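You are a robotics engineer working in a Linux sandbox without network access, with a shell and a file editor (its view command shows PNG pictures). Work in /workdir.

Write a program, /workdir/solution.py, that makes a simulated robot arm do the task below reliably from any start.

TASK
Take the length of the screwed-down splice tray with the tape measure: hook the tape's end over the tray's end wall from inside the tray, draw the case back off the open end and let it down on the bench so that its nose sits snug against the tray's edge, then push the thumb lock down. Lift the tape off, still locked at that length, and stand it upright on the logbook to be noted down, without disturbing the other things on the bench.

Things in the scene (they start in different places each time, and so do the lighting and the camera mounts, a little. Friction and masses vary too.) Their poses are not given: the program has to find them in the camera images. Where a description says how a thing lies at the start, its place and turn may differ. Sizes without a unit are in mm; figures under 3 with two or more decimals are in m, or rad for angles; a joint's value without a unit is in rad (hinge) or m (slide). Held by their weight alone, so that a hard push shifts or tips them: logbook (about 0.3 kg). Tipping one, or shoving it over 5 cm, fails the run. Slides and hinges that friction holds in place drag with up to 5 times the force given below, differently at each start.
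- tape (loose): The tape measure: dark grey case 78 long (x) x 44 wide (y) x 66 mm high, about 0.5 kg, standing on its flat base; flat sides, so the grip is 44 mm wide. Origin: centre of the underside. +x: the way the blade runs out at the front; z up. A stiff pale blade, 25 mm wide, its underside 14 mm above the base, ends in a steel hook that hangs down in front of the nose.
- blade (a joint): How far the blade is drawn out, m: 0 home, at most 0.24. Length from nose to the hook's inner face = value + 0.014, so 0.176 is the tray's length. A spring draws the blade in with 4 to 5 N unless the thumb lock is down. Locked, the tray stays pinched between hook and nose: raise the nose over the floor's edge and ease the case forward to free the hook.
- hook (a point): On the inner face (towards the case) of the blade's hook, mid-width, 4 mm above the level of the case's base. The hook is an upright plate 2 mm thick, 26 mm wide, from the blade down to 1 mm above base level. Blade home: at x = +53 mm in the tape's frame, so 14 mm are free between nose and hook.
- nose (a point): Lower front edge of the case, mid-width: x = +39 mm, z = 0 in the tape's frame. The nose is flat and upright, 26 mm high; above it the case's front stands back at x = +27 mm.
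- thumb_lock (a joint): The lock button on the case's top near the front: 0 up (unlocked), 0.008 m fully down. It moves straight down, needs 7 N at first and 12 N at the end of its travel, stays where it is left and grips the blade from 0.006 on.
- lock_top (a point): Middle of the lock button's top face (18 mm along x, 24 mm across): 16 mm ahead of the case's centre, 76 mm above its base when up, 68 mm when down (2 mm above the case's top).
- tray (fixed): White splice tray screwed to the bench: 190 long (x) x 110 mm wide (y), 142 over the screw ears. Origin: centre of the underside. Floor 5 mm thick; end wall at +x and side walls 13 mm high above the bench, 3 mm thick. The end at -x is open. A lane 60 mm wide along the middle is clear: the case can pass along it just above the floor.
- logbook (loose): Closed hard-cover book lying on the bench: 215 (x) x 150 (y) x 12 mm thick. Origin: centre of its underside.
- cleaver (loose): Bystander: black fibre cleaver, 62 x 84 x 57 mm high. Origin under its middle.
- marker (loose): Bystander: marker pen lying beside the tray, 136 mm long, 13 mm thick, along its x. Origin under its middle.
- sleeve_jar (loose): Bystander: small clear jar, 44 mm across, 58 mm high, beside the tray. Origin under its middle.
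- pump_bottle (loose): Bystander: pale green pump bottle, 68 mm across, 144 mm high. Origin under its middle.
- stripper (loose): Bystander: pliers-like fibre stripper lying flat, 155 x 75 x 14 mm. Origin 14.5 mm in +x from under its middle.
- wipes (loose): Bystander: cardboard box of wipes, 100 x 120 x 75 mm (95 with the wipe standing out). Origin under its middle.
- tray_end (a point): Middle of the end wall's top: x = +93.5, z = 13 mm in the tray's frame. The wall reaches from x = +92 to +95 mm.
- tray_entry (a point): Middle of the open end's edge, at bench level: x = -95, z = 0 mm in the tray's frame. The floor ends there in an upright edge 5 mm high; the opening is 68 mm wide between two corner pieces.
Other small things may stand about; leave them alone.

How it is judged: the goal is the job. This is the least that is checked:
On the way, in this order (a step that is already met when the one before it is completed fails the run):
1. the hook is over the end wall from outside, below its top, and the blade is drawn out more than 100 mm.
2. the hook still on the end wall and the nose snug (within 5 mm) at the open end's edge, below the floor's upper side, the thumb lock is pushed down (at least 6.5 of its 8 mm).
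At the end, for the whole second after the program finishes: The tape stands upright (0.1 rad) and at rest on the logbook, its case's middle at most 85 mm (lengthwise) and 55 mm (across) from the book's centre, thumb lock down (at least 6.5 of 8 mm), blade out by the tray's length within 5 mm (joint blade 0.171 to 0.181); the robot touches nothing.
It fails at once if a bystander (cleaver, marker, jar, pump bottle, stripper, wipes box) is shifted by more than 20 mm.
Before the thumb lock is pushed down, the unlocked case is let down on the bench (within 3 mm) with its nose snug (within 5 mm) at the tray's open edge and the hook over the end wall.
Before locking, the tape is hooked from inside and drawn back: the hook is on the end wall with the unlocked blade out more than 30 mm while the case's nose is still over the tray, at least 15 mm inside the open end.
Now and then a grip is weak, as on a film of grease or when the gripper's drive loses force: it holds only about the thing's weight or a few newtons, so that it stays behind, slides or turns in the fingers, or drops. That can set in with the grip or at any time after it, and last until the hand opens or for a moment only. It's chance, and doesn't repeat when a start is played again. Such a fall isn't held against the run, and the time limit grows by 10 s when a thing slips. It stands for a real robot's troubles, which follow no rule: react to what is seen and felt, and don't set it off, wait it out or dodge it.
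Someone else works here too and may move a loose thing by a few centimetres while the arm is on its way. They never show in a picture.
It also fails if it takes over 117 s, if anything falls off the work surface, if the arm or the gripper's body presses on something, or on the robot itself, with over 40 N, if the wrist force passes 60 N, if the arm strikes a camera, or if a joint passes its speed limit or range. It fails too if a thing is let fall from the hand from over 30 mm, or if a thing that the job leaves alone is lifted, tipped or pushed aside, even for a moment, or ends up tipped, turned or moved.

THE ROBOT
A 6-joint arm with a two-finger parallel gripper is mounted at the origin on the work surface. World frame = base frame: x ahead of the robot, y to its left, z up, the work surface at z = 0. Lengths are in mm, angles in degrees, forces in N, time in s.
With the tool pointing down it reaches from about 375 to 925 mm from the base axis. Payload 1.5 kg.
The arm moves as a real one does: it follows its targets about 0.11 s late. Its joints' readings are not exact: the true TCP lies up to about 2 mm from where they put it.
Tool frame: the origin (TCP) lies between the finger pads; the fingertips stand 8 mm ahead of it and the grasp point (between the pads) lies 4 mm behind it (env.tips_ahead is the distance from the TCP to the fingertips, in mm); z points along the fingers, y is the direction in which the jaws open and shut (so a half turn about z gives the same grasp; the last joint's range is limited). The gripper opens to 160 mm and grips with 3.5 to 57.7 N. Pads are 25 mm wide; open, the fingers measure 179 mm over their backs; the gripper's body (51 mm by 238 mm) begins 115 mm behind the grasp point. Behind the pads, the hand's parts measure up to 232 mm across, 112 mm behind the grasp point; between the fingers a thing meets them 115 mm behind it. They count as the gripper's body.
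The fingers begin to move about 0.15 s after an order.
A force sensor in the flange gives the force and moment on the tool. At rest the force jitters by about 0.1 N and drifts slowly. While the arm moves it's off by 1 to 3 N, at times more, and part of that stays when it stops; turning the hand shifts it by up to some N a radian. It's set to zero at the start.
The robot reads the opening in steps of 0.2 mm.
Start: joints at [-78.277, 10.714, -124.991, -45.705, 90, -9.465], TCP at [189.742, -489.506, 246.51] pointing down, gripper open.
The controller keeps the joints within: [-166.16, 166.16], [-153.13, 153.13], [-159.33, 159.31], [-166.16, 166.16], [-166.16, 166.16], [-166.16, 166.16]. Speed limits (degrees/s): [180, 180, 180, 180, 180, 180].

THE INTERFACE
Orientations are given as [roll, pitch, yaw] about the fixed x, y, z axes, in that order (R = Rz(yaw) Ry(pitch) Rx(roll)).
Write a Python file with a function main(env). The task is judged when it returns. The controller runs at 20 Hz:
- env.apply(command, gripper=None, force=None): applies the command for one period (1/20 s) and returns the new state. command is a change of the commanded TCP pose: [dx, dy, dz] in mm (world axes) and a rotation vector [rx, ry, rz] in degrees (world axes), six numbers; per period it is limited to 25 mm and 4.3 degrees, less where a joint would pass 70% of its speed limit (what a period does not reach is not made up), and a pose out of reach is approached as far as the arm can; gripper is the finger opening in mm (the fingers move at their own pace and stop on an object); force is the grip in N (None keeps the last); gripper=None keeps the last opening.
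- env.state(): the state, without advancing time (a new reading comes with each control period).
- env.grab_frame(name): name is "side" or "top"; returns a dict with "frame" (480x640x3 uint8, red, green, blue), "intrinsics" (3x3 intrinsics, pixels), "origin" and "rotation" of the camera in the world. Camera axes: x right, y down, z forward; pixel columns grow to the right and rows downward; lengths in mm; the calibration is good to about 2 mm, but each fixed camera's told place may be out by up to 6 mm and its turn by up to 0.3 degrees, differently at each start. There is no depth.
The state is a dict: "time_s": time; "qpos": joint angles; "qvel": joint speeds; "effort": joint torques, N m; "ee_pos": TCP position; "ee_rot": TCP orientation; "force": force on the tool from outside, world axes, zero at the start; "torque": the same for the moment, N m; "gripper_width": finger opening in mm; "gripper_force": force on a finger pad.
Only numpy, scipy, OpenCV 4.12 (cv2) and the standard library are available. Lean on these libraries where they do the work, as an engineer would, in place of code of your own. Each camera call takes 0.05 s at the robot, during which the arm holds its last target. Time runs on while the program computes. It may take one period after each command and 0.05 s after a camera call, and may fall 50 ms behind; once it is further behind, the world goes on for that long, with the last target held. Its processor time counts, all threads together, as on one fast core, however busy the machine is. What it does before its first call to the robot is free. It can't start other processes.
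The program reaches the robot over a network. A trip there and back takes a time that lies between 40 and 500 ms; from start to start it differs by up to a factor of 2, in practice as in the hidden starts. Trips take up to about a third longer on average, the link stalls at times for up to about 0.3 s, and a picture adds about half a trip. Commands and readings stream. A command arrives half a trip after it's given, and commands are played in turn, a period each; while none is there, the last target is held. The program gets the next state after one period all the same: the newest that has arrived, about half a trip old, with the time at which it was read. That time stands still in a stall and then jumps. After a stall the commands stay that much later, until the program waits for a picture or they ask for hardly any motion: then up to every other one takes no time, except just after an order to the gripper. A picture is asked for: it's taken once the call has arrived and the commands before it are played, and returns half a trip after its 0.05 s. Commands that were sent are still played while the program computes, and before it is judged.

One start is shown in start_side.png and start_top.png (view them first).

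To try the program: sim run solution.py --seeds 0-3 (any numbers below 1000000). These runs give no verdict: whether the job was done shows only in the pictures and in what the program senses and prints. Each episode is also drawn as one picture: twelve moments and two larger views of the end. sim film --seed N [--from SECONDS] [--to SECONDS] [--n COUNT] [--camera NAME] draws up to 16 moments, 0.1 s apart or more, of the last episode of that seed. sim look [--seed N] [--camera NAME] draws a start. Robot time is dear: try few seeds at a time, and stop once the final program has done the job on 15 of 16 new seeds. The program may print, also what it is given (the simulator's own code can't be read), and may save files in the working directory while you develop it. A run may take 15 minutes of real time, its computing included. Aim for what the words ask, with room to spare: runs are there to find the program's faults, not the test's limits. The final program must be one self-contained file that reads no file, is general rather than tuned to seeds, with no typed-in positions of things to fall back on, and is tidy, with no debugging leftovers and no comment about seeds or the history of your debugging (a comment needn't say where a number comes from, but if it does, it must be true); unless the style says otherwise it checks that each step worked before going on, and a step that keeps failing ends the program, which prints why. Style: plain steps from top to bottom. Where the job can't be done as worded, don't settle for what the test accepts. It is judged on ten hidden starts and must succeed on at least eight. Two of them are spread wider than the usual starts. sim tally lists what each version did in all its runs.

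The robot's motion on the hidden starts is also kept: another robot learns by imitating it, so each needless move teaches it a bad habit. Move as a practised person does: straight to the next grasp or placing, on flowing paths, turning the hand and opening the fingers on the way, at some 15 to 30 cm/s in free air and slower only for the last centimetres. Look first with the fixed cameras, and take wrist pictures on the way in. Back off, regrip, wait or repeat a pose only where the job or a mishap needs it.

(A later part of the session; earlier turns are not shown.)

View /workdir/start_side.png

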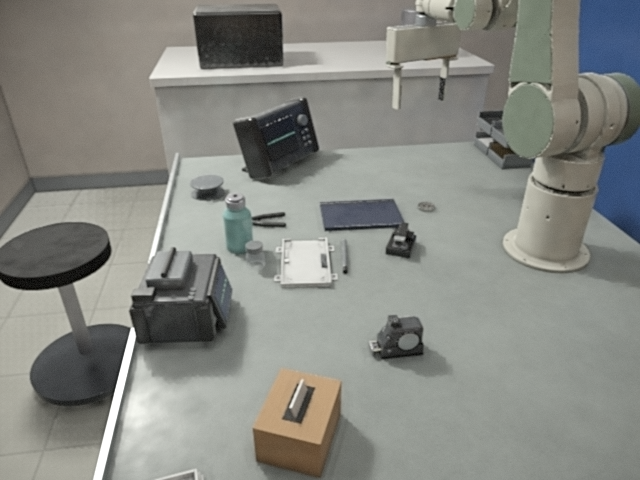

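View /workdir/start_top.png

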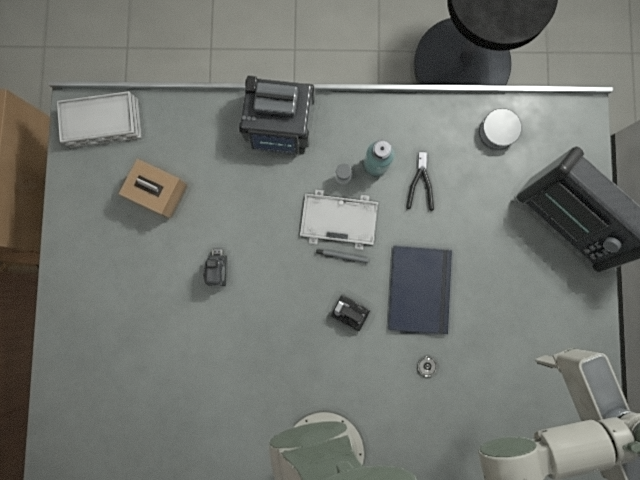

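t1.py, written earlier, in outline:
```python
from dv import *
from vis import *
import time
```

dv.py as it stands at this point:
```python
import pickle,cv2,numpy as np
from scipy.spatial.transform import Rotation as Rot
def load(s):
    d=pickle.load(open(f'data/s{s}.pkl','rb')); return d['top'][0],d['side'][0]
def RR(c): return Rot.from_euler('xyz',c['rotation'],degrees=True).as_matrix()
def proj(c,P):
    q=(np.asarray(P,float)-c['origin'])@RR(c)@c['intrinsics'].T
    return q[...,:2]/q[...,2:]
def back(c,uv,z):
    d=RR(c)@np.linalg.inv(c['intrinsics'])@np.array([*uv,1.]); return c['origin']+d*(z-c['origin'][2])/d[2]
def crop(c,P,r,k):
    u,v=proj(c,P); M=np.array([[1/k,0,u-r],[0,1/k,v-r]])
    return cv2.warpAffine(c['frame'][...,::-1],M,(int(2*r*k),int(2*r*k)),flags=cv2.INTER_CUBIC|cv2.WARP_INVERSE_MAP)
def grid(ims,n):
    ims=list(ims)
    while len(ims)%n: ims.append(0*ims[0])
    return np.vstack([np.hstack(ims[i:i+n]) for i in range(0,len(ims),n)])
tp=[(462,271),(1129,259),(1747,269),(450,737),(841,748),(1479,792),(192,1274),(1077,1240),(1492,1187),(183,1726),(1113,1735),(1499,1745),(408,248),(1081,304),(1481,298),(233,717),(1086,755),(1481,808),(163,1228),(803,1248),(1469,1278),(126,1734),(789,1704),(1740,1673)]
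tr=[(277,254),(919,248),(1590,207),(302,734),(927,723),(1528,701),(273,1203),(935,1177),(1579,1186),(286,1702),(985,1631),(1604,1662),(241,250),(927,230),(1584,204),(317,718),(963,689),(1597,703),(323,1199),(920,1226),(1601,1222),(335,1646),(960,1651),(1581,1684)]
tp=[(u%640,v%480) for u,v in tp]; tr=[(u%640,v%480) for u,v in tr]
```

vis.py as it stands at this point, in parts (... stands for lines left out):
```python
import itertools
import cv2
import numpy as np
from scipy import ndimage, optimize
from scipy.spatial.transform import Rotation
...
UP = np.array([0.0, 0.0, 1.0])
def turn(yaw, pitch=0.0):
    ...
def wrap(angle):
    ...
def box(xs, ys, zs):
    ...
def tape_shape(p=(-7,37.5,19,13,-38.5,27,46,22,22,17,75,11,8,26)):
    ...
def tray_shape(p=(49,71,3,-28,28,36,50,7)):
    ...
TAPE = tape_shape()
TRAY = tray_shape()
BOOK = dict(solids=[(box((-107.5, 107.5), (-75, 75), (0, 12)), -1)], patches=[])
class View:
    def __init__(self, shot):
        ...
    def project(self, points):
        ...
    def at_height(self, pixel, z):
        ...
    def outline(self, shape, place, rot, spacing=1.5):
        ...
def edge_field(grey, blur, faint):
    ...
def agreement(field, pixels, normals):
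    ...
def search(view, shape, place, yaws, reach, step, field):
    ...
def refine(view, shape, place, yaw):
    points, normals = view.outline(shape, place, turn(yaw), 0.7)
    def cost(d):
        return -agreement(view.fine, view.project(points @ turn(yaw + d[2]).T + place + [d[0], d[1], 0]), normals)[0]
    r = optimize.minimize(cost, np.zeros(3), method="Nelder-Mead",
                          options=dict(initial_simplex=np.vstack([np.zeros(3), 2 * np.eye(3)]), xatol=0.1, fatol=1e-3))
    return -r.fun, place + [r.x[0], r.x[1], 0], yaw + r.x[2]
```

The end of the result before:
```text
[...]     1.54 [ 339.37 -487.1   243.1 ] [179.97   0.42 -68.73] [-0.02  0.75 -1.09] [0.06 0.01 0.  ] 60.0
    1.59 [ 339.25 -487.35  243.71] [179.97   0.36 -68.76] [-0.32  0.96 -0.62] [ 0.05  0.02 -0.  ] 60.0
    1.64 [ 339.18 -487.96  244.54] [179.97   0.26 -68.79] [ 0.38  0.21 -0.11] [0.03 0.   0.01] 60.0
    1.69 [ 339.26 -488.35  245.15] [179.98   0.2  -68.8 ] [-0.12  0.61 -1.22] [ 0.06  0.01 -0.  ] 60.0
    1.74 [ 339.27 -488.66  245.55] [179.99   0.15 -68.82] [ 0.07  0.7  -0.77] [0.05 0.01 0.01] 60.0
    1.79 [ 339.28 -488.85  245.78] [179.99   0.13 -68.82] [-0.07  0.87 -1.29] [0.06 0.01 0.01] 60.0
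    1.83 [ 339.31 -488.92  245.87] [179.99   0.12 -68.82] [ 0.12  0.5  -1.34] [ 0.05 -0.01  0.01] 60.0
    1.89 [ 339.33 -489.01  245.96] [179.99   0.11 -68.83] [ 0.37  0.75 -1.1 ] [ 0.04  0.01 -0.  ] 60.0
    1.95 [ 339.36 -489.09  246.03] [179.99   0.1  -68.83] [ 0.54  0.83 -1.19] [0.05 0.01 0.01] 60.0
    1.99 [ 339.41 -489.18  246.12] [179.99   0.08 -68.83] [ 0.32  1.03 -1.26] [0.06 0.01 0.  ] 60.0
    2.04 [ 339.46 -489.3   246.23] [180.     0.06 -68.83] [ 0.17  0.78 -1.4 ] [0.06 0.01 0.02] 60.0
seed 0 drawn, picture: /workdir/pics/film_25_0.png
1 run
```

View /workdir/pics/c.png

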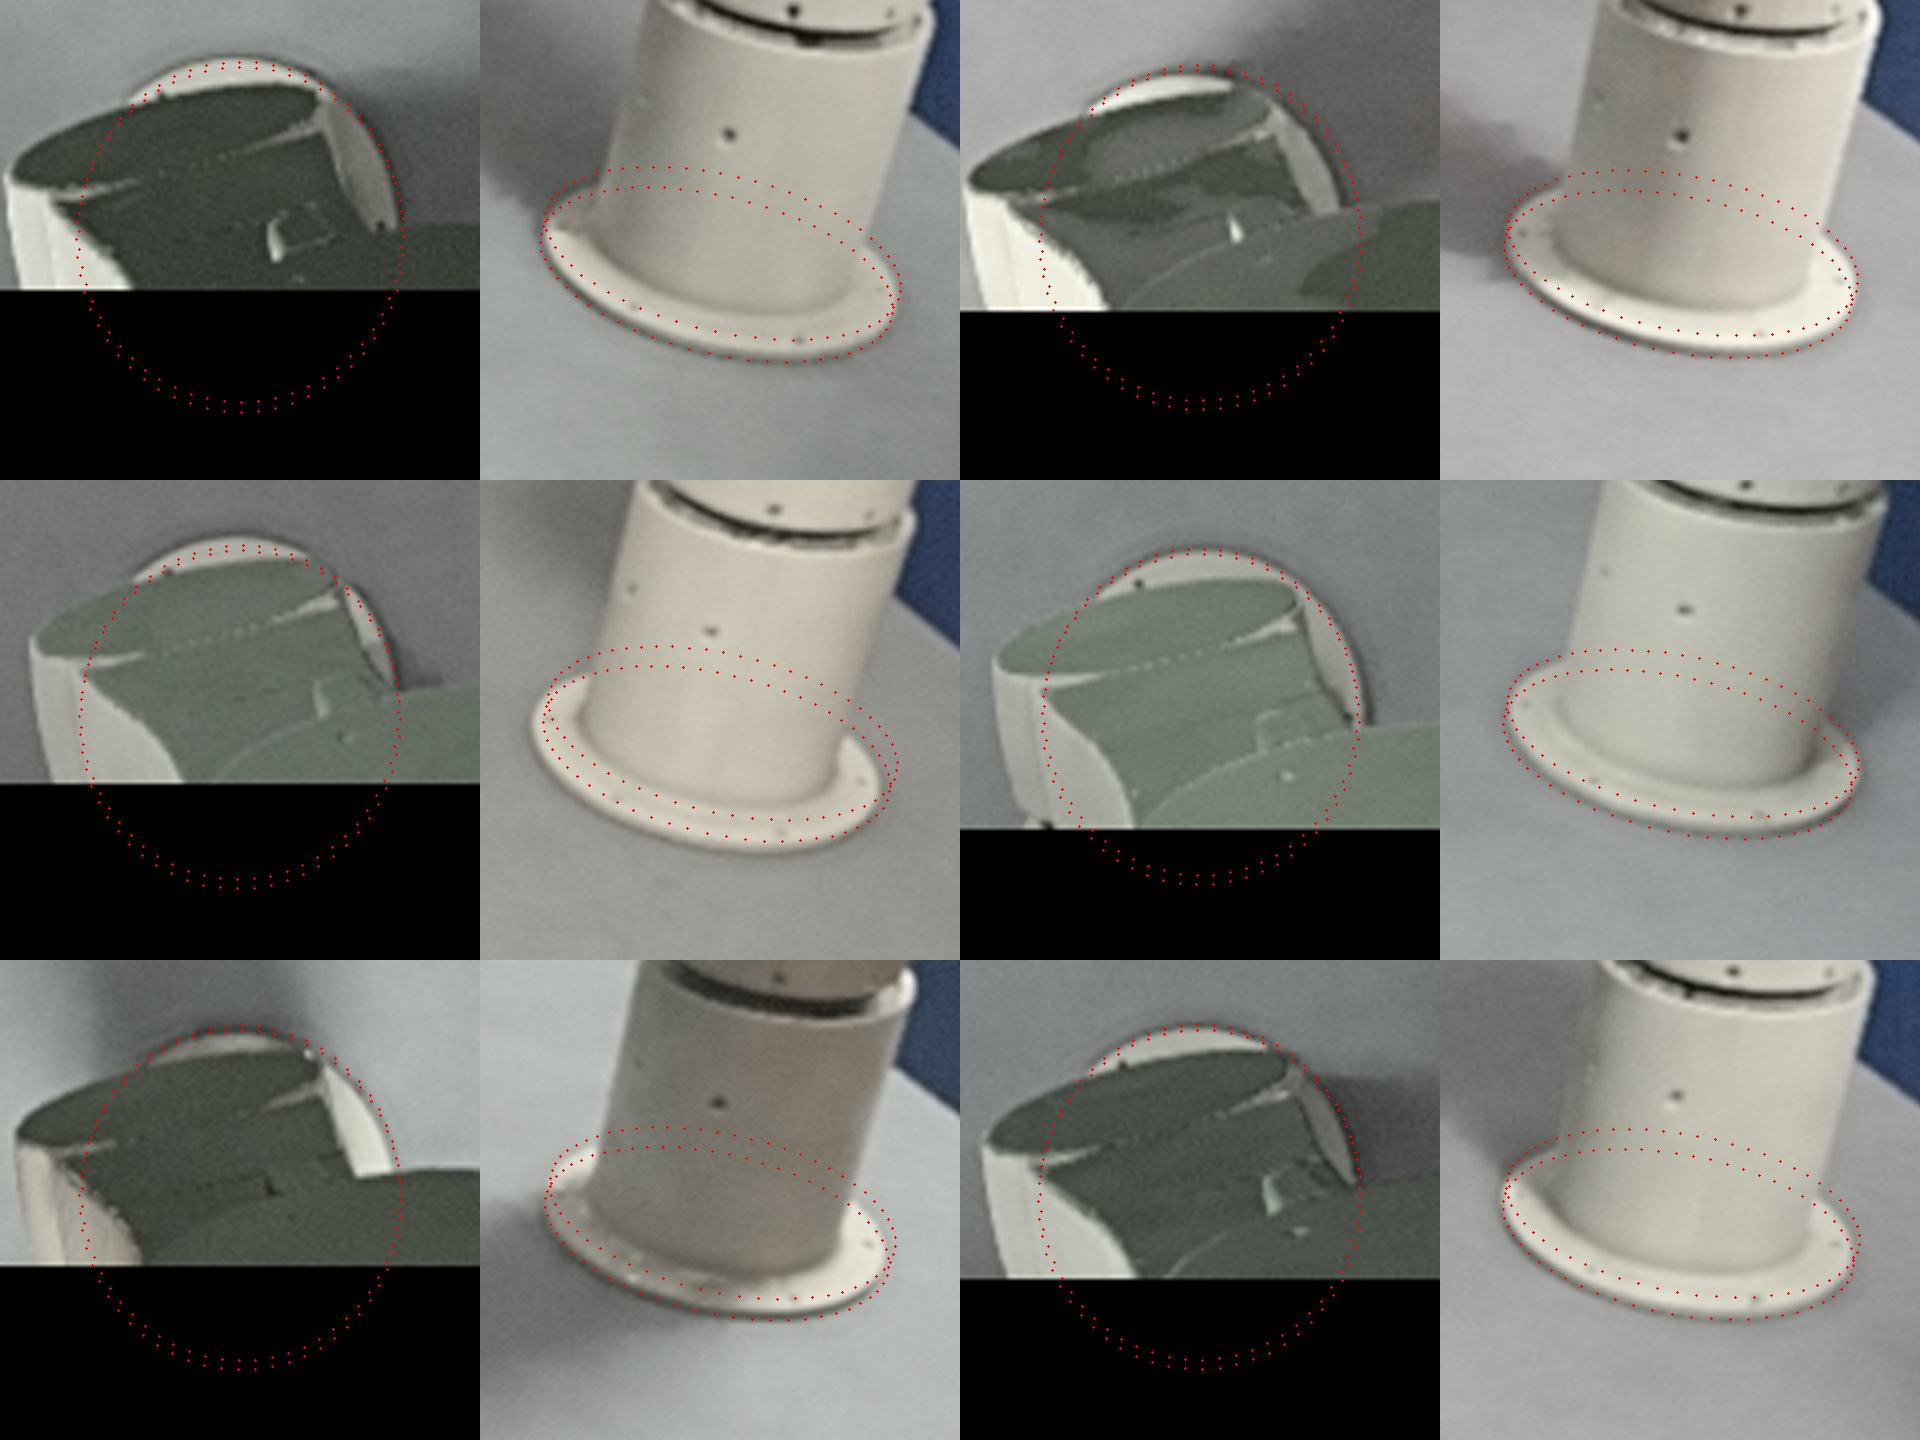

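```bash
cd /workdir; cat >> vis.py <<'E'


RIM = np.linspace(0, 2 * np.pi, 48, endpoint=False)
def foot_shape(r=100,z=6):
    return dict(solids=[(np.c_[r * np.cos(RIM), r * np.sin(RIM), np.full(48, z)], 1)], patches=[])
FOOT=foot_shape()
CELL = 4.0
GRID = np.stack(np.meshgrid(np.arange(0, 950, CELL), np.arange(-750, 750, CELL), [0.0], indexing="ij"), -1)[:, :, 0]
IN_REACH = np.abs(np.linalg.norm(GRID, axis=2) - 620) < 310
def best(fits): return max(fits, key=lambda f: f[0])

def plan_view(view, image, z):
    return cv2.remap(image, view.project(GRID + z * UP).astype(np.float32), None, cv2.INTER_LINEAR, borderMode=cv2.BORDER_REPLICATE)

def peaks(score, count):
    cells = np.argwhere((score == ndimage.maximum_filter(score, 15)) & IN_REACH)
    return [tuple(c) for c in cells[np.argsort(-score[tuple(cells.T)])[:count]]]

def find_flat(view, shape, half, tone):
    field = edge_field(plan_view(view, view.grey, 12), 1.2, 2.5)
    scores = []
    yaws = np.arange(0, 180, 7.5)
    for yaw in yaws:
        mask = np.zeros((73, 73), np.float32)
        corners = np.array([[1, 1], [1, -1], [-1, -1], [-1, 1]]) * half @ turn(yaw)[:2, :2].T / CELL + 36
        cv2.fillConvexPoly(mask, np.int32(corners[:, ::-1] * 16), float(tone), shift=4)
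        scores.append(mask)
    source = -cv2.Sobel(field[..., 0], -1, 1, 0) - cv2.Sobel(field[..., 1], -1, 0, 1)
    scores = np.array([cv2.filter2D(source, -1, m) for m in scores])
    fits = []
    for cell in peaks(scores.max(axis=0), 3):
        yaw = yaws[scores[:, cell[0], cell[1]].argmax()]
        fits.append(refine(view, shape, *best(search(view, shape, GRID[cell], yaw + np.array([-4, 0, 4]), 4, 1, view.coarse))[1:]))
    return sorted(fits,key=lambda f:-f[0])

def dark_spots(view, count):
    plan = np.log(plan_view(view, view.grey, 35) + 10)
    dark = cv2.morphologyEx(cv2.GaussianBlur(plan, (0, 0), 1), cv2.MORPH_BLACKHAT, np.ones((29, 29)))
    return [GRID[c] for c in peaks(cv2.GaussianBlur(dark, (0, 0), 4) - cv2.GaussianBlur(dark, (0, 0), 12), count)]

def align(views, sightings):
    """sightings: [(place in top, place in side)]; first is foot"""
    pixels = np.array([[v.project(p) for v, p in zip(views, pair)] for pair in sightings])
    start = np.array([pair[0] for pair in sightings])
    def errors(x):
        places = start.copy(); places[0, :2] = 0; places[1:, :2] += x[12:].reshape(-1, 2)
        out = [x[:12]]
        for k, v in enumerate(views):
            q = (places - v.origin - 2.7 * x[6*k:6*k+3]) @ (v.matrix @ Rotation.from_rotvec(0.13 * x[6*k+3:6*k+6], degrees=True).as_matrix()).T
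            out.append((q[:, :2] / q[:, 2:] - pixels[:, k]).ravel() / 0.45)
        return np.concatenate(out)
    r=optimize.least_squares(errors, np.zeros(10 + 2 * len(start)), method="lm")
    x=r.x
    return [(2.7*x[6*k:6*k+3],Rotation.from_rotvec(0.13 * x[6*k+3:6*k+6], degrees=True).as_matrix()) for k in (0,1)], r
E
cat > t4.py <<'E'
from t1 import *
np.set_printoptions(precision=1,suppress=True,linewidth=200)
for s in range(24):
    t,sd=load(s); t0=time.time(); T,S=View(t),View(sd);t1=time.time()
    q=find_flat(T,TRAY,(95,55),1); b=find_flat(T,BOOK,(107.5,75),-1);t2=time.time()
    qq=[refine(T,TRAY,q[0][1],q[0][2]+d) for d in (0,180)]
    sp=dark_spots(T,8);P=back(t,tp[s],35)*[1,1,0]; d=np.linalg.norm(sp-P,axis=1)
    ff=lambda v,sh,p,y,r:refine(v,sh,*best(search(v,sh,p,y,r,1,v.coarse))[1:])
    F=[ff(v,FOOT,np.zeros(3),[0],6) for v in (T,S)]
    q1=best(qq);q2=ff(S,TRAY,q1[1],[q1[2]],9); b2=ff(S,BOOK,b[0][1],[b[0][2]],9)
    fix,r=align((T,S),[(F[0][1],F[1][1]),(q1[1],q2[1]),(b[0][1],b2[1])])
    print(s,'tray %.2f %.2f %.2f book %.2f %.2f %.2f'%(qq[0][0],qq[1][0],q[1][0],b[0][0],b[1][0],b2[0]),'spot',d.argmin(),d.min().round(),'foot %.2f %.2f'%(F[0][0],F[1][0]),F[0][1][:2],F[1][1][:2],'chi %.1f'%(2*r.cost),r.fun[12:]*.45,r.x[12:14],'%.2f %.2f'%(t1-t0,t2-t1))
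V=[[View(c) for c in load(s)] for s in range(24)]
for r in (98,99,100,101,102):
  for z in (4,7,10):
    F=[[ff(v,foot_shape(r,z),np.zeros(3),[0],6) for v in vv] for vv in V]
    A=np.array([[[100*f[0],*f[1][:2]] for f in g] for g in F]);print(r,z,A.mean(0).ravel(),A.std(0).ravel())
E
python3 t4.py
```

```text
0 tray 0.71 0.55 0.26 book 0.61 0.29 0.79 spot 5 4.0 foot 0.26 0.55 [2.9 3.7] [-0.9  0.8] chi 8.3 [ 0.4 -0.2 -0.1 -0.  -0.3  0.4  0.2  0.3 -0.  -0.1 -0.3 -0.2] [-3.9 -0.9] 0.02 0.34
1 tray 0.75 0.61 0.21 book 0.67 0.09 0.77 spot 2 14.0 foot 0.22 0.57 [-4.9  9.7] [-1.8 -1.1] chi 7.3 [ 0.3 -0.1 -0.  -0.2 -0.   0.2 -0.1  0.1  0.2 -0.1 -0.1 -0. ] [ 4.9 -8.1] 0.01 0.30
2 tray 0.71 0.58 0.12 book 0.49 0.29 0.74 spot 7 216.0 foot 0.29 0.54 [5.8 2.6] [15.7 12.2] chi 32.6 [ 0.7  0.   0.4  0.4 -1.1 -0.2  0.4  0.5 -0.3  0.6  0.  -1.2] [-5.7 -0.8] 0.01 0.30
3 tray 0.69 0.58 0.22 book 0.55 0.41 0.83 spot 7 7.0 foot 0.32 0.51 [-0.3 -3. ] [-3.3 -2.7] chi 16.4 [ 0.1  0.2 -0.   0.7 -0.2 -1.  -0.1  0.3 -0.6  0.2  0.6 -0.4] [-0.5  2.6] 0.01 0.30
4 tray 0.19 0.18 0.15 book 0.80 0.37 0.78 spot 2 14.0 foot 0.17 0.48 [-4.3  3.8] [ 3.7 -1. ] chi 86.8 [ 0.4 -0.6 -0.9  1.3  0.5 -0.6  0.5  0.5 -1.2 -1.4  0.8  0.8] [-4.7  5.6] 0.01 0.33
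5 tray 0.75 0.58 0.20 book 0.56 0.31 0.81 spot 2 30.0 foot 0.23 0.56 [-1.3  4. ] [2.  0.5] chi 4.6 [ 0.3 -0.  -0.1  0.1 -0.2 -0.1  0.1  0.4 -0.1 -0.   0.1 -0.4] [ 0.1 -2.2] 0.01 0.35
6 tray 0.70 0.56 0.11 book 0.64 0.32 0.84 spot 4 7.0 foot 0.27 0.49 [-3.8 -3.6] [-1.6  3.7] chi 2.5 [-0.1 -0.1 -0.  -0.1  0.   0.1 -0.  -0.1  0.  -0.  -0.1  0.1] [3.4 3. ] 0.01 0.33
7 tray 0.23 0.23 0.23 book 0.74 0.42 0.77 spot 2 21.0 foot 0.28 0.53 [-0.2 -2.1] [ 1.9 -3.5] chi 38.8 [ 0.3 -0.5  0.8  0.7 -1.1 -0.2  0.6 -0.1 -0.4  1.2 -0.1 -0.7] [-2.4 -1.6] 0.01 0.32
8 tray 0.73 0.62 0.23 book 0.71 0.07 0.79 spot 0 370.0 foot 0.28 0.50 [-1. -1.] [ -8.8 -13.1] chi 5.8 [ 0.1 -0.2 -0.1  0.3 -0.   0.   0.2  0.3 -0.2 -0.1 -0.  -0.1] [-1.   1.7] 0.01 0.33
9 tray 0.74 0.61 0.15 book 0.58 0.33 0.73 spot 1 34.0 foot 0.22 0.56 [6.3 4.2] [9.8 9.1] chi 15.8 [ 0.5  0.1 -0.2  0.3 -0.2 -0.2  0.2  0.5 -0.2 -0.2  0.2 -0.6] [-7.  -1.2] 0.01 0.34
10 tray 0.70 0.59 0.18 book 0.67 0.41 0.75 spot 5 11.0 foot 0.29 0.55 [-1.5  2.7] [-1.2  4.4] chi 10.0 [ 0.4 -0.2 -0.1 -0.2 -0.3  0.4  0.1  0.3  0.2 -0.2 -0.3 -0.1] [2.  1.1] 0.01 0.33
11 tray 0.22 0.22 0.22 book 0.76 0.35 0.82 spot 4 20.0 foot 0.20 0.50 [-8.7 -0.7] [ 2.2 -9.8] chi 22.9 [ 0.3 -0.6 -0.2  0.7 -0.2 -0.3  0.7  0.4 -1.   0.2  0.3 -0.6] [4.1 3.2] 0.01 0.32
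12 tray 0.75 0.59 0.22 book 0.64 0.42 0.80 spot 1 19.0 foot 0.31 0.54 [0.9 5.4] [ 0.3 -7.8] chi 12.6 [ 0.2  0.  -0.7 -0.   0.5  0.   0.1  0.4 -0.1 -0.8  0.   0.4] [-1.5 -2.4] 0.01 0.31
13 tray 0.70 0.55 0.13 book 0.44 0.27 0.87 spot 3 349.0 foot 0.33 0.53 [3.2 3.8] [-7.7 -8.4] chi 5.1 [ 0.2 -0.1 -0.1  0.1 -0.   0.2  0.1  0.2 -0.1 -0.1 -0.1  0. ] [-4.  -1.9] 0.01 0.33
14 tray 0.69 0.58 0.19 book 0.64 0.38 0.72 spot 3 20.0 foot 0.34 0.56 [-3.2  3.5] [ 4.5 -3.9] chi 4.0 [ 0.2 -0.2 -0.   0.1 -0.   0.1  0.3  0.1 -0.1 -0.  -0.1 -0.1] [ 1.6 -2.9] 0.01 0.34
15 tray 0.73 0.62 0.24 book 0.58 0.43 0.79 spot 5 20.0 foot 0.24 0.57 [-1.7  2.4] [-3.9  1.7] chi 2.3 [ 0.2 -0.1 -0.1  0.  -0.   0.1 -0.   0.2 -0.  -0.2 -0.1 -0. ] [ 1.  -1.3] 0.01 0.31
16 tray 0.74 0.62 0.21 book 0.71 0.44 0.75 spot 3 13.0 foot 0.27 0.50 [-4.  -3.9] [  3.8 -10.1] chi 7.5 [-0.  -0.2 -0.1  0.2 -0.  -0.   0.3  0.2 -0.1 -0.1  0.  -0. ] [2.5 4.1] 0.01 0.30
17 tray 0.23 0.30 0.18 book 0.69 0.29 0.86 spot 0 14.0 foot 0.30 0.55 [-7.9  6.8] [-5.4 -8. ] chi 197.3 [ 0.3 -0.9 -1.4  1.6  1.2 -0.7  0.5  0.1 -1.6 -2.6  1.1  2.6] [-3.9  5.6] 0.01 0.31
18 tray 0.73 0.63 0.18 book 0.76 0.34 0.73 spot 4 7.0 foot 0.22 0.51 [1.4 4.3] [3.  8.1] chi 5.2 [ 0.3  0.2 -0.1 -0.1 -0.1 -0.  -0.1  0.2  0.1 -0.2  0.  -0.2] [-0.6 -2.4] 0.01 0.33
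19 tray 0.78 0.63 0.30 book 0.52 0.48 0.75 spot 5 352.0 foot 0.30 0.53 [4.2 3.8] [ 6.8 -3.6] chi 6.7 [ 0.1  0.1 -0.1 -0.1  0.2  0.   0.2 -0.1  0.  -0.2  0.   0.4] [-3.2 -3.1] 0.01 0.33
20 tray 0.76 0.65 0.23 book 0.59 0.34 0.80 spot 2 15.0 foot 0.29 0.52 [-3.4 -5.6] [ 4.  -6.5] chi 6.8 [-0.  -0.2 -0.1  0.  -0.1  0.2  0.4  0.2 -0.  -0.1 -0.2 -0. ] [2.1 5.4] 0.01 0.30
21 tray 0.23 0.24 0.18 book 0.70 0.45 0.77 spot 2 16.0 foot 0.34 0.55 [4.3 8. ] [-0.4  3.5] chi 53.1 [ 0.4  0.3  0.6 -1.1 -0.7  0.9 -0.1  0.2  1.   1.1 -1.  -1.5] [  1.2 -10.7] 0.01 0.30
22 tray 0.71 0.60 0.22 book 0.51 0.31 0.77 spot 1 15.0 foot 0.32 0.53 [-1.8  0.4] [-2.8 -4.7] chi 6.2 [ 0.2 -0.1 -0.   0.2 -0.2 -0.2  0.   0.5 -0.2 -0.   0.1 -0.5] [0.3 1. ] 0.01 0.31
23 tray 0.72 0.60 0.25 book 0.70 0.39 0.49 spot 1 14.0 foot 0.32 0.56 [-0.4 -1.1] [-1.  -9.9] chi 10.7 [ 0.3 -0.3 -0.3  0.1 -0.1  0.2  0.4  0.5 -0.2 -0.4 -0.1 -0. ] [-1.3  4.2] 0.01 0.32
98 4 [27.6  1.   0.9 47.6  0.1 -2.6] [4.7 3.9 3.9 2.8 5.2 6.5]
98 7 [27.6  1.6  1.  49.2  3.   1.2] [4.7 3.9 3.9 2.8 5.1 6.4]
98 10 [27.7  2.2  1.1 50.8  5.9  5.2] [4.7 3.9 3.9 2.7 5.2 6.5]
99 4 [27.7 -0.1  1.4 51.1 -0.6 -3.7] [4.7 3.9 3.9 2.7 5.2 6.5]
99 7 [27.7  0.5  1.5 52.3  2.3  0.2] [4.6 3.9 3.9 2.6 5.2 6.5]
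99 10 [27.7  1.1  1.7 53.1  5.2  4.2] [4.6 3.9 3.8 2.5 5.2 6.5]
100 4 [27.6 -1.2  1.9 53.2 -1.2 -4.7] [4.5 3.9 3.8 2.5 5.3 6.5]
100 7 [27.5 -0.6  2.  53.4  1.8 -0.7] [4.4 3.9 3.8 2.5 5.3 6.5]
100 10 [27.4  0.   2.1 53.1  4.7  3.3] [4.4 3.9 3.8 2.6 5.3 6.5]
101 4 [27.1 -2.3  2.4 53.  -1.7 -5.7] [4.2 3.9 3.9 2.6 5.3 6.5]
101 7 [27.  -1.7  2.5 52.2  1.3 -1.6] [4.2 3.9 3.9 2.8 5.3 6.5]
101 10 [26.8 -1.1  2.6 50.9  4.3  2.4] [4.1 3.9 3.9 3.  5.3 6.5]
102 4 [26.3 -3.4  2.9 50.6 -2.1 -6.5] [4.1 3.9 3.9 3.  5.3 6.5]
102 7 [26.1 -2.8  2.9 48.8  0.9 -2.5] [4.1 3.9 3.9 3.2 5.3 6.4]
102 10 [25.9 -2.2  3.1 46.8  4.   1.5] [4.1 3.9 4.  3.3 5.4 6.4]
```

```bash
cd /workdir; cat > t5.py <<'E'
from t1 import *
np.set_printoptions(precision=1,suppress=True,linewidth=200)
def spots(view, half, tone, z, blur, count):
    g=cv2.GaussianBlur(plan_view(view, view.grey, z),(0,0),blur)
    gx,gy=(cv2.Scharr(g,-1,i,1-i,scale=1/32) for i in (1,0)); m=cv2.magnitude(gx,gy)+1.5
    source = -cv2.Sobel(gx/m, -1, 1, 0) - cv2.Sobel(gy/m, -1, 0, 1)
    scores = []
    yaws = np.arange(0, 180, 10)
    for yaw in yaws:
        mask = np.zeros((73, 73), np.float32)
        corners = np.array([[1, 1], [1, -1], [-1, -1], [-1, 1]]) * half @ turn(yaw)[:2, :2].T / CELL + 36
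        cv2.fillConvexPoly(mask, np.int32(corners[:, ::-1] * 16), float(tone), shift=4)
        scores.append(cv2.filter2D(source, -1, mask))
    scores=np.array(scores)
    return [(scores.max(0)[c],GRID[c],yaws[scores[:,c[0],c[1]].argmax()]) for c in peaks(scores.max(0),count)]
for s in range(24):
    t,sd=load(s);T=View(t);P=back(t,tp[s],35)*[1,1,0];Q=back(t,tr[s],8)*[1,1,0]
    q=spots(T,(95,55),1,12,1.8,3); b=spots(T,(107.5,75),-1,12,1.8,3)
    o=[]
    for half,bl in (((42,26),1.8),((42,26),2.5),((40,24),1.8)):
        a=spots(T,half,-1,33,bl,12); d=np.array([np.linalg.norm(x[1]-P) for x in a]);o+=[(int(d.argmin()),int(d.min()))]
    print(s,np.array([x[0] for x in q]),q[0][1]-Q,q[0][2],np.array([x[0] for x in b]),o)
E
python3 t5.py
```

```text
0 [774.4 717.3 616.8] [-3.2  4.6  0. ] 70 [1276.4 1068.1  831.9] [(5, 7), (1, 7), (4, 4)]
1 [953.1 687.4 673.5] [-8.4  3.9  0. ] 90 [1276.6  879.   875.5] [(2, 4), (2, 4), (4, 2)]
2 [894.5 714.7 666.6] [-3.4 -0.4  0. ] 70 [1179.   974.2  826.8] [(6, 6), (2, 6), (4, 6)]
3 [730.  715.4 679.5] [-499.  -688.3    0. ] 0 [1077.7  937.6  935.9] [(1, 2), (1, 1), (0, 2)]
4 [810.8 780.  750. ] [-534.6 -803.2    0. ] 90 [1301.8  909.4  889.5] [(0, 4), (0, 4), (1, 7)]
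5 [818.8 807.7 704.8] [-1.1  0.3  0. ] 80 [1236.5  869.9  828.3] [(5, 3), (2, 9), (4, 2)]
6 [827.3 664.8 645.2] [-19.3  -0.4   0. ] 80 [1183.5  858.8  772.1] [(0, 3), (0, 11), (0, 7)]
7 [770.8 750.2 689.8] [-614.2 -704.     0. ] 0 [1298.3 1052.3 1006.9] [(1, 0), (1, 5), (0, 3)]
8 [841.6 824.2 702.8] [-399.  -791.9    0. ] 90 [1282.   985.9  870.1] [(1, 6), (1, 6), (3, 6)]
9 [769.8 702.  664.2] [1.4 1.7 0. ] 100 [1242.   993.8  884.1] [(1, 3), (0, 9), (4, 9)]
10 [791.  758.2 720.5] [-15.3   3.7   0. ] 70 [1247.4  874.4  853.9] [(2, 5), (1, 5), (3, 5)]
11 [854.9 851.3 785.1] [-582.2 -695.     0. ] 90 [1317.7  827.4  774. ] [(1, 1), (1, 5), (0, 5)]
12 [855.9 783.7 698.3] [-340.7 -954.     0. ] 90 [1257.3  974.3  962.7] [(4, 4), (1, 2), (3, 4)]
13 [733.4 733.3 728.1] [-569.7 -736.7    0. ] 100 [1014.6 1013.7  786.9] [(2, 8), (2, 8), (4, 8)]
14 [720.2 707.8 683.2] [-628.8 -716.2    0. ] 0 [1256.1  954.4  929.1] [(5, 1), (2, 1), (5, 5)]
15 [854.6 837.4 703.4] [-0.6 -2.1  0. ] 70 [1186.8 1007.3  879.1] [(5, 4), (5, 4), (4, 4)]
16 [987.4 768.2 725. ] [-462.2 -751.7    0. ] 90 [1290.6  933.2  897.8] [(0, 0), (0, 8), (0, 4)]
17 [769.1 680.6 585.6] [ 318.  -151.2    0. ] 90 [1217.8  818.8  778.8] [(2, 14), (0, 14), (0, 15)]
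18 [841.5 763.  760.4] [-1.1 -0.   0. ] 70 [1273.6  890.4  850.5] [(6, 5), (3, 14), (6, 6)]
19 [816.3 776.  718.2] [-1.6  1.4  0. ] 70 [1166.6  962.1  894.7] [(6, 7), (5, 7), (5, 7)]
20 [953.7 710.  704.6] [-0.4 -0.9  0. ] 90 [1225.2  830.3  810.6] [(2, 3), (2, 3), (1, 3)]
21 [779.8 694.4 669.3] [-662.4 -573.7    0. ] 0 [1276.7  943.3  930.2] [(3, 7), (2, 7), (1, 7)]
22 [891.  778.6 666.8] [2. 1. 0.] 100 [1261.1  955.7  910.5] [(0, 20), (0, 17), (1, 15)]
23 [816.3 757.4 744.1] [-526.4 -674.8    0. ] 0 [1230.3  942.4  938.5] [(0, 11), (1, 3), (1, 8)]
```

```bash
cd /workdir; cat > part1.py <<'E'
"""Take the splice tray's length with the tape measure and stand the locked tape on the logbook.

Lengths are in mm, angles in degrees, forces in N and times in s.
"""
import itertools
from collections import deque, namedtuple

import cv2
import numpy as np
from scipy import ndimage, optimize
from scipy.spatial.transform import Rotation

cv2.setNumThreads(1)

UP = np.array([0.0, 0.0, 1.0])
PERIOD = 0.05

CASE_WIDTH = 44.0
NOSE = 39.0              # from the case's centre
HOOK_GAP = 14.0          # from the nose to the hook, blade home
LOCK_AHEAD = 16.0
LOCK_UP, LOCK_DOWN = 76.0, 68.0
TRAY_HALF = 95.0
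FLOOR, WALL = 5.0, 13.0  # heights
BOOK_TOP = 12.0

GRIP_HEIGHT = 36.0       # TCP above the case's base: the fingertips stay clear of the tray
GRIP_FORCE = 55.0


def turn(yaw, pitch=0.0):
    return Rotation.from_euler("yz", [pitch, yaw], degrees=True).as_matrix()


def ahead(yaw):
    return turn(yaw)[:, 0]


def wrap(angle):
    return (angle + 180.0) % 360.0 - 180.0


# ---------------------------------------------------------------- shapes
# Solids are convex point sets with a tone: +1 lighter than their surroundings, -1 darker,
# 0 for something that only hides. Patches lie on a surface and have that surface's normal.

Shape = namedtuple("Shape", "solids patches")
Fit = namedtuple("Fit", "score place yaw")


def box(xs, ys, zs):
    return np.array(list(itertools.product(xs, ys, zs)), float)


def ring(radius, z, count):
    angles = np.linspace(0, 2 * np.pi, count, endpoint=False)
    return np.c_[radius * np.cos(angles), radius * np.sin(angles), np.full(count, z)]


def tape_shape(lock_top):
    dome = np.vstack([ring(13 * np.cos(a), 13 * np.sin(a), 12) for a in np.radians([0, 30, 60, 85])])
    body = (box((-25.5, 14), (-9, 9), (22, 53))[:, None] + dome).reshape(-1, 3)
    slope = np.vstack([box((20, 39), (-20, 20), (22, 26)), box([27], (-18, 18), [46])])
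    label = ring(19, 0, 20)[:, [0, 2, 1]]
    return Shape([(box((-39, 39), (-22, 22), (0, 22)), -1), (body, -1), (slope, -1),
                  (box((8, 24), (-11, 11), (62, lock_top - 1)), -1),
                  (box((39, 55), (-13, 13), (14, 17)), 1)],
                 [(label + [-7, 22 * s, 37.5], 1, np.array([0, s, 0])) for s in (-1, 1)])


def tray_shape():
    """Only the faces that catch the light. The dark splice holder tells the two ends apart."""
    solids = [box((-95, 70), (-53, 53), [FLOOR]), box((40, 95), (-54, 54), [WALL])]
    for s in (-1, 1):
        solids += [box((-95, 95), (45 * s, 55 * s), [WALL]), box((-95, -92), (34 * s, 55 * s), (FLOOR, WALL)),
                   box((49, 71), (50 * s, 71 * s), [3]), box((-71, -49), (50 * s, 71 * s), [3])]
    return Shape([(solid, 1) for solid in solids], [(box((-28, 28), (36, 50), (5, 7)), -1, UP)])


TAPE, LOCKED_TAPE = tape_shape(LOCK_UP), tape_shape(LOCK_DOWN)
TRAY = tray_shape()
BOOK = Shape([(box((-107.5, 107.5), (-75, 75), (0, BOOK_TOP)), -1)], [])
ROBOT_FOOT = Shape([(ring(99, 6, 48), 1), (np.vstack([ring(80, 6, 16), ring(80, 200, 16)]), 0),
                    (box((-130, 145), (-10, 130), [250]), 0)], [])


# ---------------------------------------------------------------- matching shapes to pictures

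CELL = 4.0
GRID = np.stack(np.meshgrid(np.arange(60, 1000, CELL), np.arange(-760, 760, CELL), [0.0], indexing="ij"), -1)[:, :, 0]
IN_REACH = np.abs(np.linalg.norm(GRID, axis=2) - 620) < 300


def gradient(grey, blur):
    smooth = cv2.GaussianBlur(grey, (0, 0), blur)
    gx, gy = (cv2.Scharr(smooth, -1, i, 1 - i, scale=1 / 32) for i in (1, 0))
    return gx, gy, cv2.magnitude(gx, gy)


def edge_field(grey, blur, faint):
    """The gradient, scaled so that any clear edge peaks near 1 whatever its contrast."""
    gx, gy, size = gradient(grey, blur)
    scale = cv2.GaussianBlur(cv2.dilate(size, np.ones((5, 5))), (0, 0), 1) + faint
    return cv2.merge([gx / scale, gy / scale])


class View:
    """One picture and the camera that took it."""

    def __init__(self, shot):
        self.shot = shot
        self.grey = cv2.cvtColor(shot["frame"].astype(np.float32), cv2.COLOR_RGB2GRAY)
        self.fine = edge_field(self.grey, 0.6, 4.0)
        self.coarse = edge_field(self.grey, 1.1, 2.5)
        self.correct(np.zeros(6))

    def correct(self, error):
        """Shift and turn the camera from its told pose."""
        rotation = (Rotation.from_rotvec(error[3:], degrees=True)
                    * Rotation.from_euler("xyz", self.shot["rotation"], degrees=True))
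        self.origin = self.shot["origin"] + error[:3]
        self.matrix = self.shot["intrinsics"] @ rotation.as_matrix().T
        return self

    def project(self, points):
        rays = (points - self.origin) @ self.matrix.T
        return rays[..., :2] / rays[..., 2:]

    def plan(self, image, height):
        """The image laid onto GRID, for things at the given height."""
        pixels = self.project(GRID + height * UP).astype(np.float32)
        return cv2.remap(image, pixels, None, cv2.INTER_LINEAR, borderMode=cv2.BORDER_REPLICATE)

    def outline(self, shape, place, rotation, spacing):
        """Points of the shape on its visible outline, and the way the picture gets lighter at each."""
        eye = rotation.T @ (self.origin - place)
        parts = shape.solids + [(corners, tone) for corners, tone, normal in shape.patches
                                if normal @ eye > 0.25 * np.linalg.norm(eye)]
        points, normals, owners, hulls = [], [], [], []
        for index, (corners, tone) in enumerate(parts):
            pixels = self.project(corners @ rotation.T + place)
            a = cv2.convexHull(pixels.astype(np.float32), returnPoints=False)[:, 0]
            b = np.roll(a, -1)
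            sides = pixels[b] - pixels[a]
            lengths = np.hypot(*sides.T) + 1e-9
            inward = sides[:, ::-1] * [-1, 1] / lengths[:, None]
            ends = np.cumsum(lengths)
            along = np.arange(spacing / 2, ends[-1], spacing)
            k = np.searchsorted(ends, along)
            share = ((ends[k] - along) / lengths[k])[:, None]
            points.append(corners[a[k]] * share + corners[b[k]] * (1 - share))
            normals.append(tone * inward[k])
            owners.append(np.full(len(k), index))
            hulls.append((inward, np.sum(inward * pixels[a], axis=1)))
        points, normals, owners = map(np.concatenate, (points, normals, owners))
        pixels = self.project(points @ rotation.T + place)
        seen = normals.any(axis=1)
        for index, (inward, level) in enumerate(hulls[:len(shape.solids)]):
            inside = (pixels @ inward.T - level).min(axis=1) > 0.05
            seen &= ~inside | (owners == index) | (owners >= len(shape.solids))
        return points[seen], normals[seen]


def agreement(field, pixels, normals):
    """How well the edges in a picture follow an outline (-1 to 1), for each placing of it."""
    pixels = pixels.astype(np.float32).reshape(-1, len(normals), 2)
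    found = cv2.remap(field, pixels, None, cv2.INTER_CUBIC if len(pixels) == 1 else cv2.INTER_NEAREST)
    return np.einsum("ij,j->i", found.reshape(len(pixels), -1), normals.astype(np.float32).ravel()) / len(normals)


def best(fits):
    return max(fits, key=lambda fit: fit.score)


def search(views, shape, place, yaws, reach):
    """The best of the given yaws and of the places within reach, at the same height."""
    steps = np.arange(-reach, reach + 1, 3.0)
    places = place + box(steps, steps, [0])
    fits = []
    for yaw in yaws:
        rotation, scores = turn(yaw), 0
        for view in views:
            points, normals = view.outline(shape, place, rotation, 2.0)
            shifts = np.float32(view.project(places) - view.project(place))
            pixels = np.float32(view.project(points @ rotation.T + place)) + shifts[:, None]
            scores = scores + agreement(view.coarse, pixels, normals) / len(views)
        fits.append(Fit(scores.max(), places[scores.argmax()], yaw))
    return best(fits)


def refine(views, shape, fit, may_turn=True):
    """Polish a fit to a fraction of a pixel."""
    outlines = [view.outline(shape, fit.place, turn(fit.yaw), 0.7) for view in views]

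    def moved(change):
        place, yaw = fit.place + [*change[:2], 0], fit.yaw + sum(change[2:])
        rotation = turn(yaw)
        scores = [agreement(view.fine, view.project(points @ rotation.T + place), normals)
                  for view, (points, normals) in zip(views, outlines)]
        return Fit(float(np.mean(scores)), place, yaw)

    count = 3 if may_turn else 2
    options = dict(initial_simplex=2 * np.eye(count + 1, count), xatol=0.1, fatol=1e-3)
    return moved(optimize.minimize(lambda change: -moved(change).score, np.zeros(count),
                                   method="Nelder-Mead", options=options).x)


def match(views, shape, place, yaws, reach):
    return refine(views, shape, search(views, shape, place, yaws, reach))


def rectangles(view, size, height, tone, count):
    """Places and yaws in reach that look most like a light or dark rectangle of the given size."""
    gx, gy, strength = gradient(view.plan(view.grey, height), 2.0)
    lightness = -cv2.Sobel(gx / (strength + 1.5), -1, 1, 0) - cv2.Sobel(gy / (strength + 1.5), -1, 0, 1)
    yaws, scores = range(0, 180, 15), []
    for yaw in yaws:
        corners = cv2.boxPoints(((36, 36), (size[0] / CELL, size[1] / CELL), yaw))
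        mask = cv2.fillConvexPoly(np.zeros((73, 73), np.float32), np.int32(corners[:, ::-1] * 16), tone, shift=4)
        scores.append(cv2.filter2D(lightness, -1, mask))
    scores = np.stack(scores, axis=-1)
    score = scores.max(axis=-1)
    peaks = (score == ndimage.maximum_filter(score, 15)) & IN_REACH
    cells = sorted(zip(*np.nonzero(peaks)), key=lambda cell: -score[cell])[:count]
    return [(GRID[cell], yaws[scores[cell].argmax()]) for cell in cells]


def find(views, shape, size, height, tone, turns, count):
    """Look for a thing anywhere in reach. The first view is the top camera's."""
    turns = np.r_[turns, np.add(turns, 180)]
    rough = best(search(views, shape, place, yaw + turns, 21)
                 for place, yaw in rectangles(views[0], size, height, tone, count))
    return match(views, shape, rough.place, rough.yaw + np.arange(-12, 13, 3), 9)


def camera_errors(views, foot, things):
    """The likeliest mounting errors that put the robot's foot at the origin and make both cameras
    agree on the things. Each sighting is a pair of places, one from each view."""
    spread = np.array([2.7, 2.7, 2.7, 0.13, 0.13, 0.13])
    sightings = np.array([foot] + things)
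    pixels = [view.project(sightings[:, k]) for k, view in enumerate(views)]

    def misfit(unknowns):
        places = np.vstack([np.zeros(3), sightings[1:, 0]])
        places[1:, :2] += unknowns[12:].reshape(-1, 2)
        errors = unknowns[:12].reshape(2, 6) * spread
        misses = [view.correct(error).project(places) - seen for view, error, seen in zip(views, errors, pixels)]
        return np.r_[unknowns[:12], np.ravel(misses) / 0.45]

    return optimize.least_squares(misfit, np.zeros(12 + 2 * len(things))).x[:12].reshape(2, 6) * spread
E
cat > tmp_scene.py <<'E'
class Scene:
    def __init__(self, env):
        self.env=env
        views = top, side = [View(env.grab_frame(name)) for name in ("top", "side")]
        tray = find([top], TRAY, (190, 110), WALL, 1, (-4, 4), 10)
        book = find([top], BOOK, (215, 150), BOOK_TOP, -1, (-4, 4), 3)
        foot = [refine([v], ROBOT_FOOT, search([v], ROBOT_FOOT, np.zeros(3), [0], r), False).place for v,r in zip(views,(15,24))]
        things = [(fit.place, match([side], shape, fit.place, [fit.yaw], 27).place) for shape, fit in ((TRAY, tray), (BOOK, book))]
        self.errors = camera_errors(views, foot, things)
        for v,e in zip(views,self.errors): v.correct(e)
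        self.tray = match(views, TRAY, tray.place, [tray.yaw, tray.yaw+180], 15)
        self.book = match(views, BOOK, book.place, [book.yaw], 15)
        self.tape = find(views, TAPE, (84, 52), 33, -1, (-30,-15, 0, 15,30), 10)
        self.views=views; self.foot=foot
    def look(self,*names):
        return [View(self.env.grab_frame(n)).correct(self.errors[int(n=='side')]) for n in names]
E
cat part1.py tmp_scene.py > v2.py
cat > t6.py <<'E'
from dv import *
from v2 import *
import time
np.set_printoptions(precision=1,suppress=True,linewidth=200)
R=pickle.load(open('data/R.pk','rb'));F=[]
for s in range(24):
    t,sd=load(s)
    class E: grab_frame=staticmethod(lambda n:dict(top=t,side=sd)[n])
    t0=time.process_time();S=Scene(E);F.append(np.ravel(S.foot))
    print(s,'%.2fs tray %.2f book %.2f tape %.2f'%(time.process_time()-t0,S.tray.score,S.book.score,S.tape.score),S.tray.place-R[s][2][1],S.tape.place-R[s][0][1],np.array([wrap(S.tape.yaw-R[s][0][2]),wrap(S.tray.yaw-R[s][2][2])]),(S.errors/[2.7,2.7,2.7,.13,.13,.13]).ravel())
print(np.mean(F,0),np.std(F,0))
E
python3 t6.py
```

```text
0 0.58s tray 0.69 book 0.70 tape 0.56 [-4.4 -1.   0. ] [-2.3 -0.8  0. ] [1.2 0.2] [-0.7 -0.3 -0.1 -0.3  0.7  1.2  0.6 -0.3  0.5 -0.4 -0.6 -0.4]
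1 0.58s tray 0.67 book 0.72 tape 0.67 [ 4.2 -8.1  0. ] [ 4.3 -8.9  0. ] [0. 0.] [ 0.6 -1.4  0.1 -1.5 -0.7  0.4 -0.1 -0.3 -0.2 -0.  -0.1  0.1]
2 0.53s tray 0.60 book 0.62 tape 0.60 [-5.8 -0.4  0. ] [-5.3 -0.6  0. ] [0.4 0. ] [-0.9 -0.1  0.9  0.1  1.1  0.4 -1.4 -1.1  1.7 -0.7  1.4 -0.8]
3 0.56s tray 0.53 book 0.61 tape 0.62 [-0.   2.6  0. ] [-1.   1.7  0. ] [-0.  -0.2] [ 0.1  0.4  0.8  0.6 -0.1 -1.  -0.6 -0.5 -0.2  0.4 -0.1  0.6]
4 0.54s tray 0.66 book 0.79 tape 0.55 [ 2.8 -0.3  0. ] [1.8 0.6 0. ] [-0.3  0.2] [ 0.5 -0.2 -0.  -0.2 -0.6  1.1 -0.5 -0.2  0.5 -0.8 -0.6 -1.3]
5 0.53s tray 0.71 book 0.68 tape 0.57 [-0.2 -1.9  0. ] [-1.2 -1.6  0. ] [1.  0.2] [ 0.1 -0.4 -0.2 -0.4 -0.   0.6 -0.1  0.1  0.3 -0.6 -0.2 -0.6]
6 0.54s tray 0.64 book 0.74 tape 0.61 [2.9 3.  0. ] [3.4 3.8 0. ] [-0.1 -0.2] [ 0.4  0.5  0.1  0.6 -0.5 -0.5  0.3 -0.4  0.  -0.2  0.2  0.8]
7 0.54s tray 0.66 book 0.74 tape 0.65 [-0.1  2.8  0. ] [-0.2  2.2  0. ] [-0.4  0.1] [-0.   0.4  0.4  0.5  0.1 -0.3 -0.8 -0.   0.1  0.2  0.  -0.5]
8 0.61s tray 0.65 book 0.74 tape 0.46 [-1.2  1.9  0. ] [-0.6  2.   0. ] [ 0.  -0.1] [-0.1  0.3 -0.4  0.4  0.1  0.1  0.6  0.7 -0.7  0.9 -0.8 -0.2]
9 0.58s tray 0.66 book 0.65 tape 0.68 [-7.1 -1.2  0. ] [-7.8 -1.   0. ] [0.4 0.2] [-1.  -0.3 -0.  -0.3  1.2  1.1 -0.3 -0.2  1.3 -1.7 -0.1 -1.2]
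10 0.54s tray 0.61 book 0.71 tape 0.58 [1.3 1.  0. ] [2.6 0.  0. ] [0.4 0.2] [ 0.  -0.   0.3  0.  -0.2  1.4  0.6 -1.   0.3 -0.9 -0.7 -0.3]
11 0.63s tray 0.63 book 0.78 tape 0.63 [7.1 1.4 0. ] [7.3 1.1 0. ] [ 0.  -0.1] [ 1.1  0.2 -0.3  0.3 -1.3 -0.  -0.9  0.8 -0.2  0.4 -0.1 -1.3]
12 0.59s tray 0.60 book 0.69 tape 0.58 [-2.2 -3.3  0. ] [ 0.1 -4.2  0. ] [0.8 0.2] [-0.3 -0.6 -0.2 -0.9  0.4  0.4 -0.5  0.7  0.   0.2 -0.5 -1. ]
13 0.59s tray 0.63 book 0.32 tape 0.58 [-4.5 -2.6  0. ] [-3.8 -2.5  0. ] [0.5 0. ] [-0.6 -0.5 -0.7 -0.6  1.  -0.3  0.8  0.9 -0.2  0.7 -0.3  0.6]
14 0.59s tray 0.65 book 0.68 tape 0.64 [ 1.4 -2.9  0. ] [ 1.7 -2.9  0. ] [ 0.4 -0. ] [ 0.2 -0.5 -0.3 -0.5 -0.3  0.  -0.6  0.7  0.1  0.3  0.5 -0.8]
15 0.59s tray 0.67 book 0.69 tape 0.54 [ 0.4 -1.5  0. ] [ 1.1 -0.8  0. ] [-0.2  0.1] [ 0.1 -0.3  0.  -0.3 -0.1  0.3  0.5 -0.5  0.1 -0.4 -0.5  0.5]
16 0.57s tray 0.66 book 0.73 tape 0.62 [2.1 4.2 0. ] [2.9 4.2 0. ] [-0.4  0. ] [ 0.4  0.7 -0.3  0.7 -0.5 -0.2 -0.9  1.1 -0.1  0.6  0.2 -1.4]
17 0.60s tray 0.19 book 0.66 tape 0.49 [ 311.4 -149.6    0. ] [ 6.6 -5.8  0. ] [   2.4 -174.6] [ 1.  -0.5  1.4 -0.8 -1.6  1.5 -0.6 -1.5 -0.6  0.4 -1.5 -1. ]
18 0.60s tray 0.67 book 0.76 tape 0.61 [-1.2 -2.4  0. ] [-1.4 -1.9  0. ] [0.2 0.1] [-0.2 -0.5  0.5 -0.5  0.3  0.6 -0.1 -0.9  0.6 -1.2 -0.2 -0.1]
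19 0.63s tray 0.71 book 0.60 tape 0.63 [-3.8 -3.4  0. ] [-3.3 -2.9  0. ] [-0.1 -0.1] [-0.6 -0.6  0.7 -0.7  0.8  0.1 -1.2  0.2 -0.1  0.7  1.  -1. ]
20 0.55s tray 0.69 book 0.70 tape 0.62 [1.8 5.7 0. ] [2.2 6.2 0. ] [ 0.4 -0.1] [ 0.3  0.9 -0.3  1.1 -0.4 -0.4 -0.7  0.8  0.   0.4  0.3 -1. ]
21 0.54s tray 0.15 book 0.48 tape 0.27 [173.9  10.4   0. ] [  57.8 -235.7    0. ] [-69.6 100.3] [-0.6 -1.4  2.3 -1.2  0.2 -1.2 -1.1 -1.  -1.5 -0.8  1.3  1.3]
22 0.54s tray 0.68 book 0.62 tape 0.65 [-0.2  1.1  0. ] [-0.8 -0.2  0. ] [0.5 0.1] [ 0.1  0.1 -0.4  0.1 -0.1  0.5  0.2  0.3  0.  -0.4 -0.7 -0.6]
23 0.52s tray 0.66 book 0.60 tape 0.55 [-1.7  4.2  0. ] [-0.4  4.2  0. ] [-0.4  0.3] [-0.3  0.5 -0.3  0.6  0.2  1.   0.1  0.5 -0.1  0.3 -0.7 -1.4]
[ 0.2  1.5  0.   1.5 -1.   0. ] [3.9 4.  0.  5.2 6.4 0. ]
```

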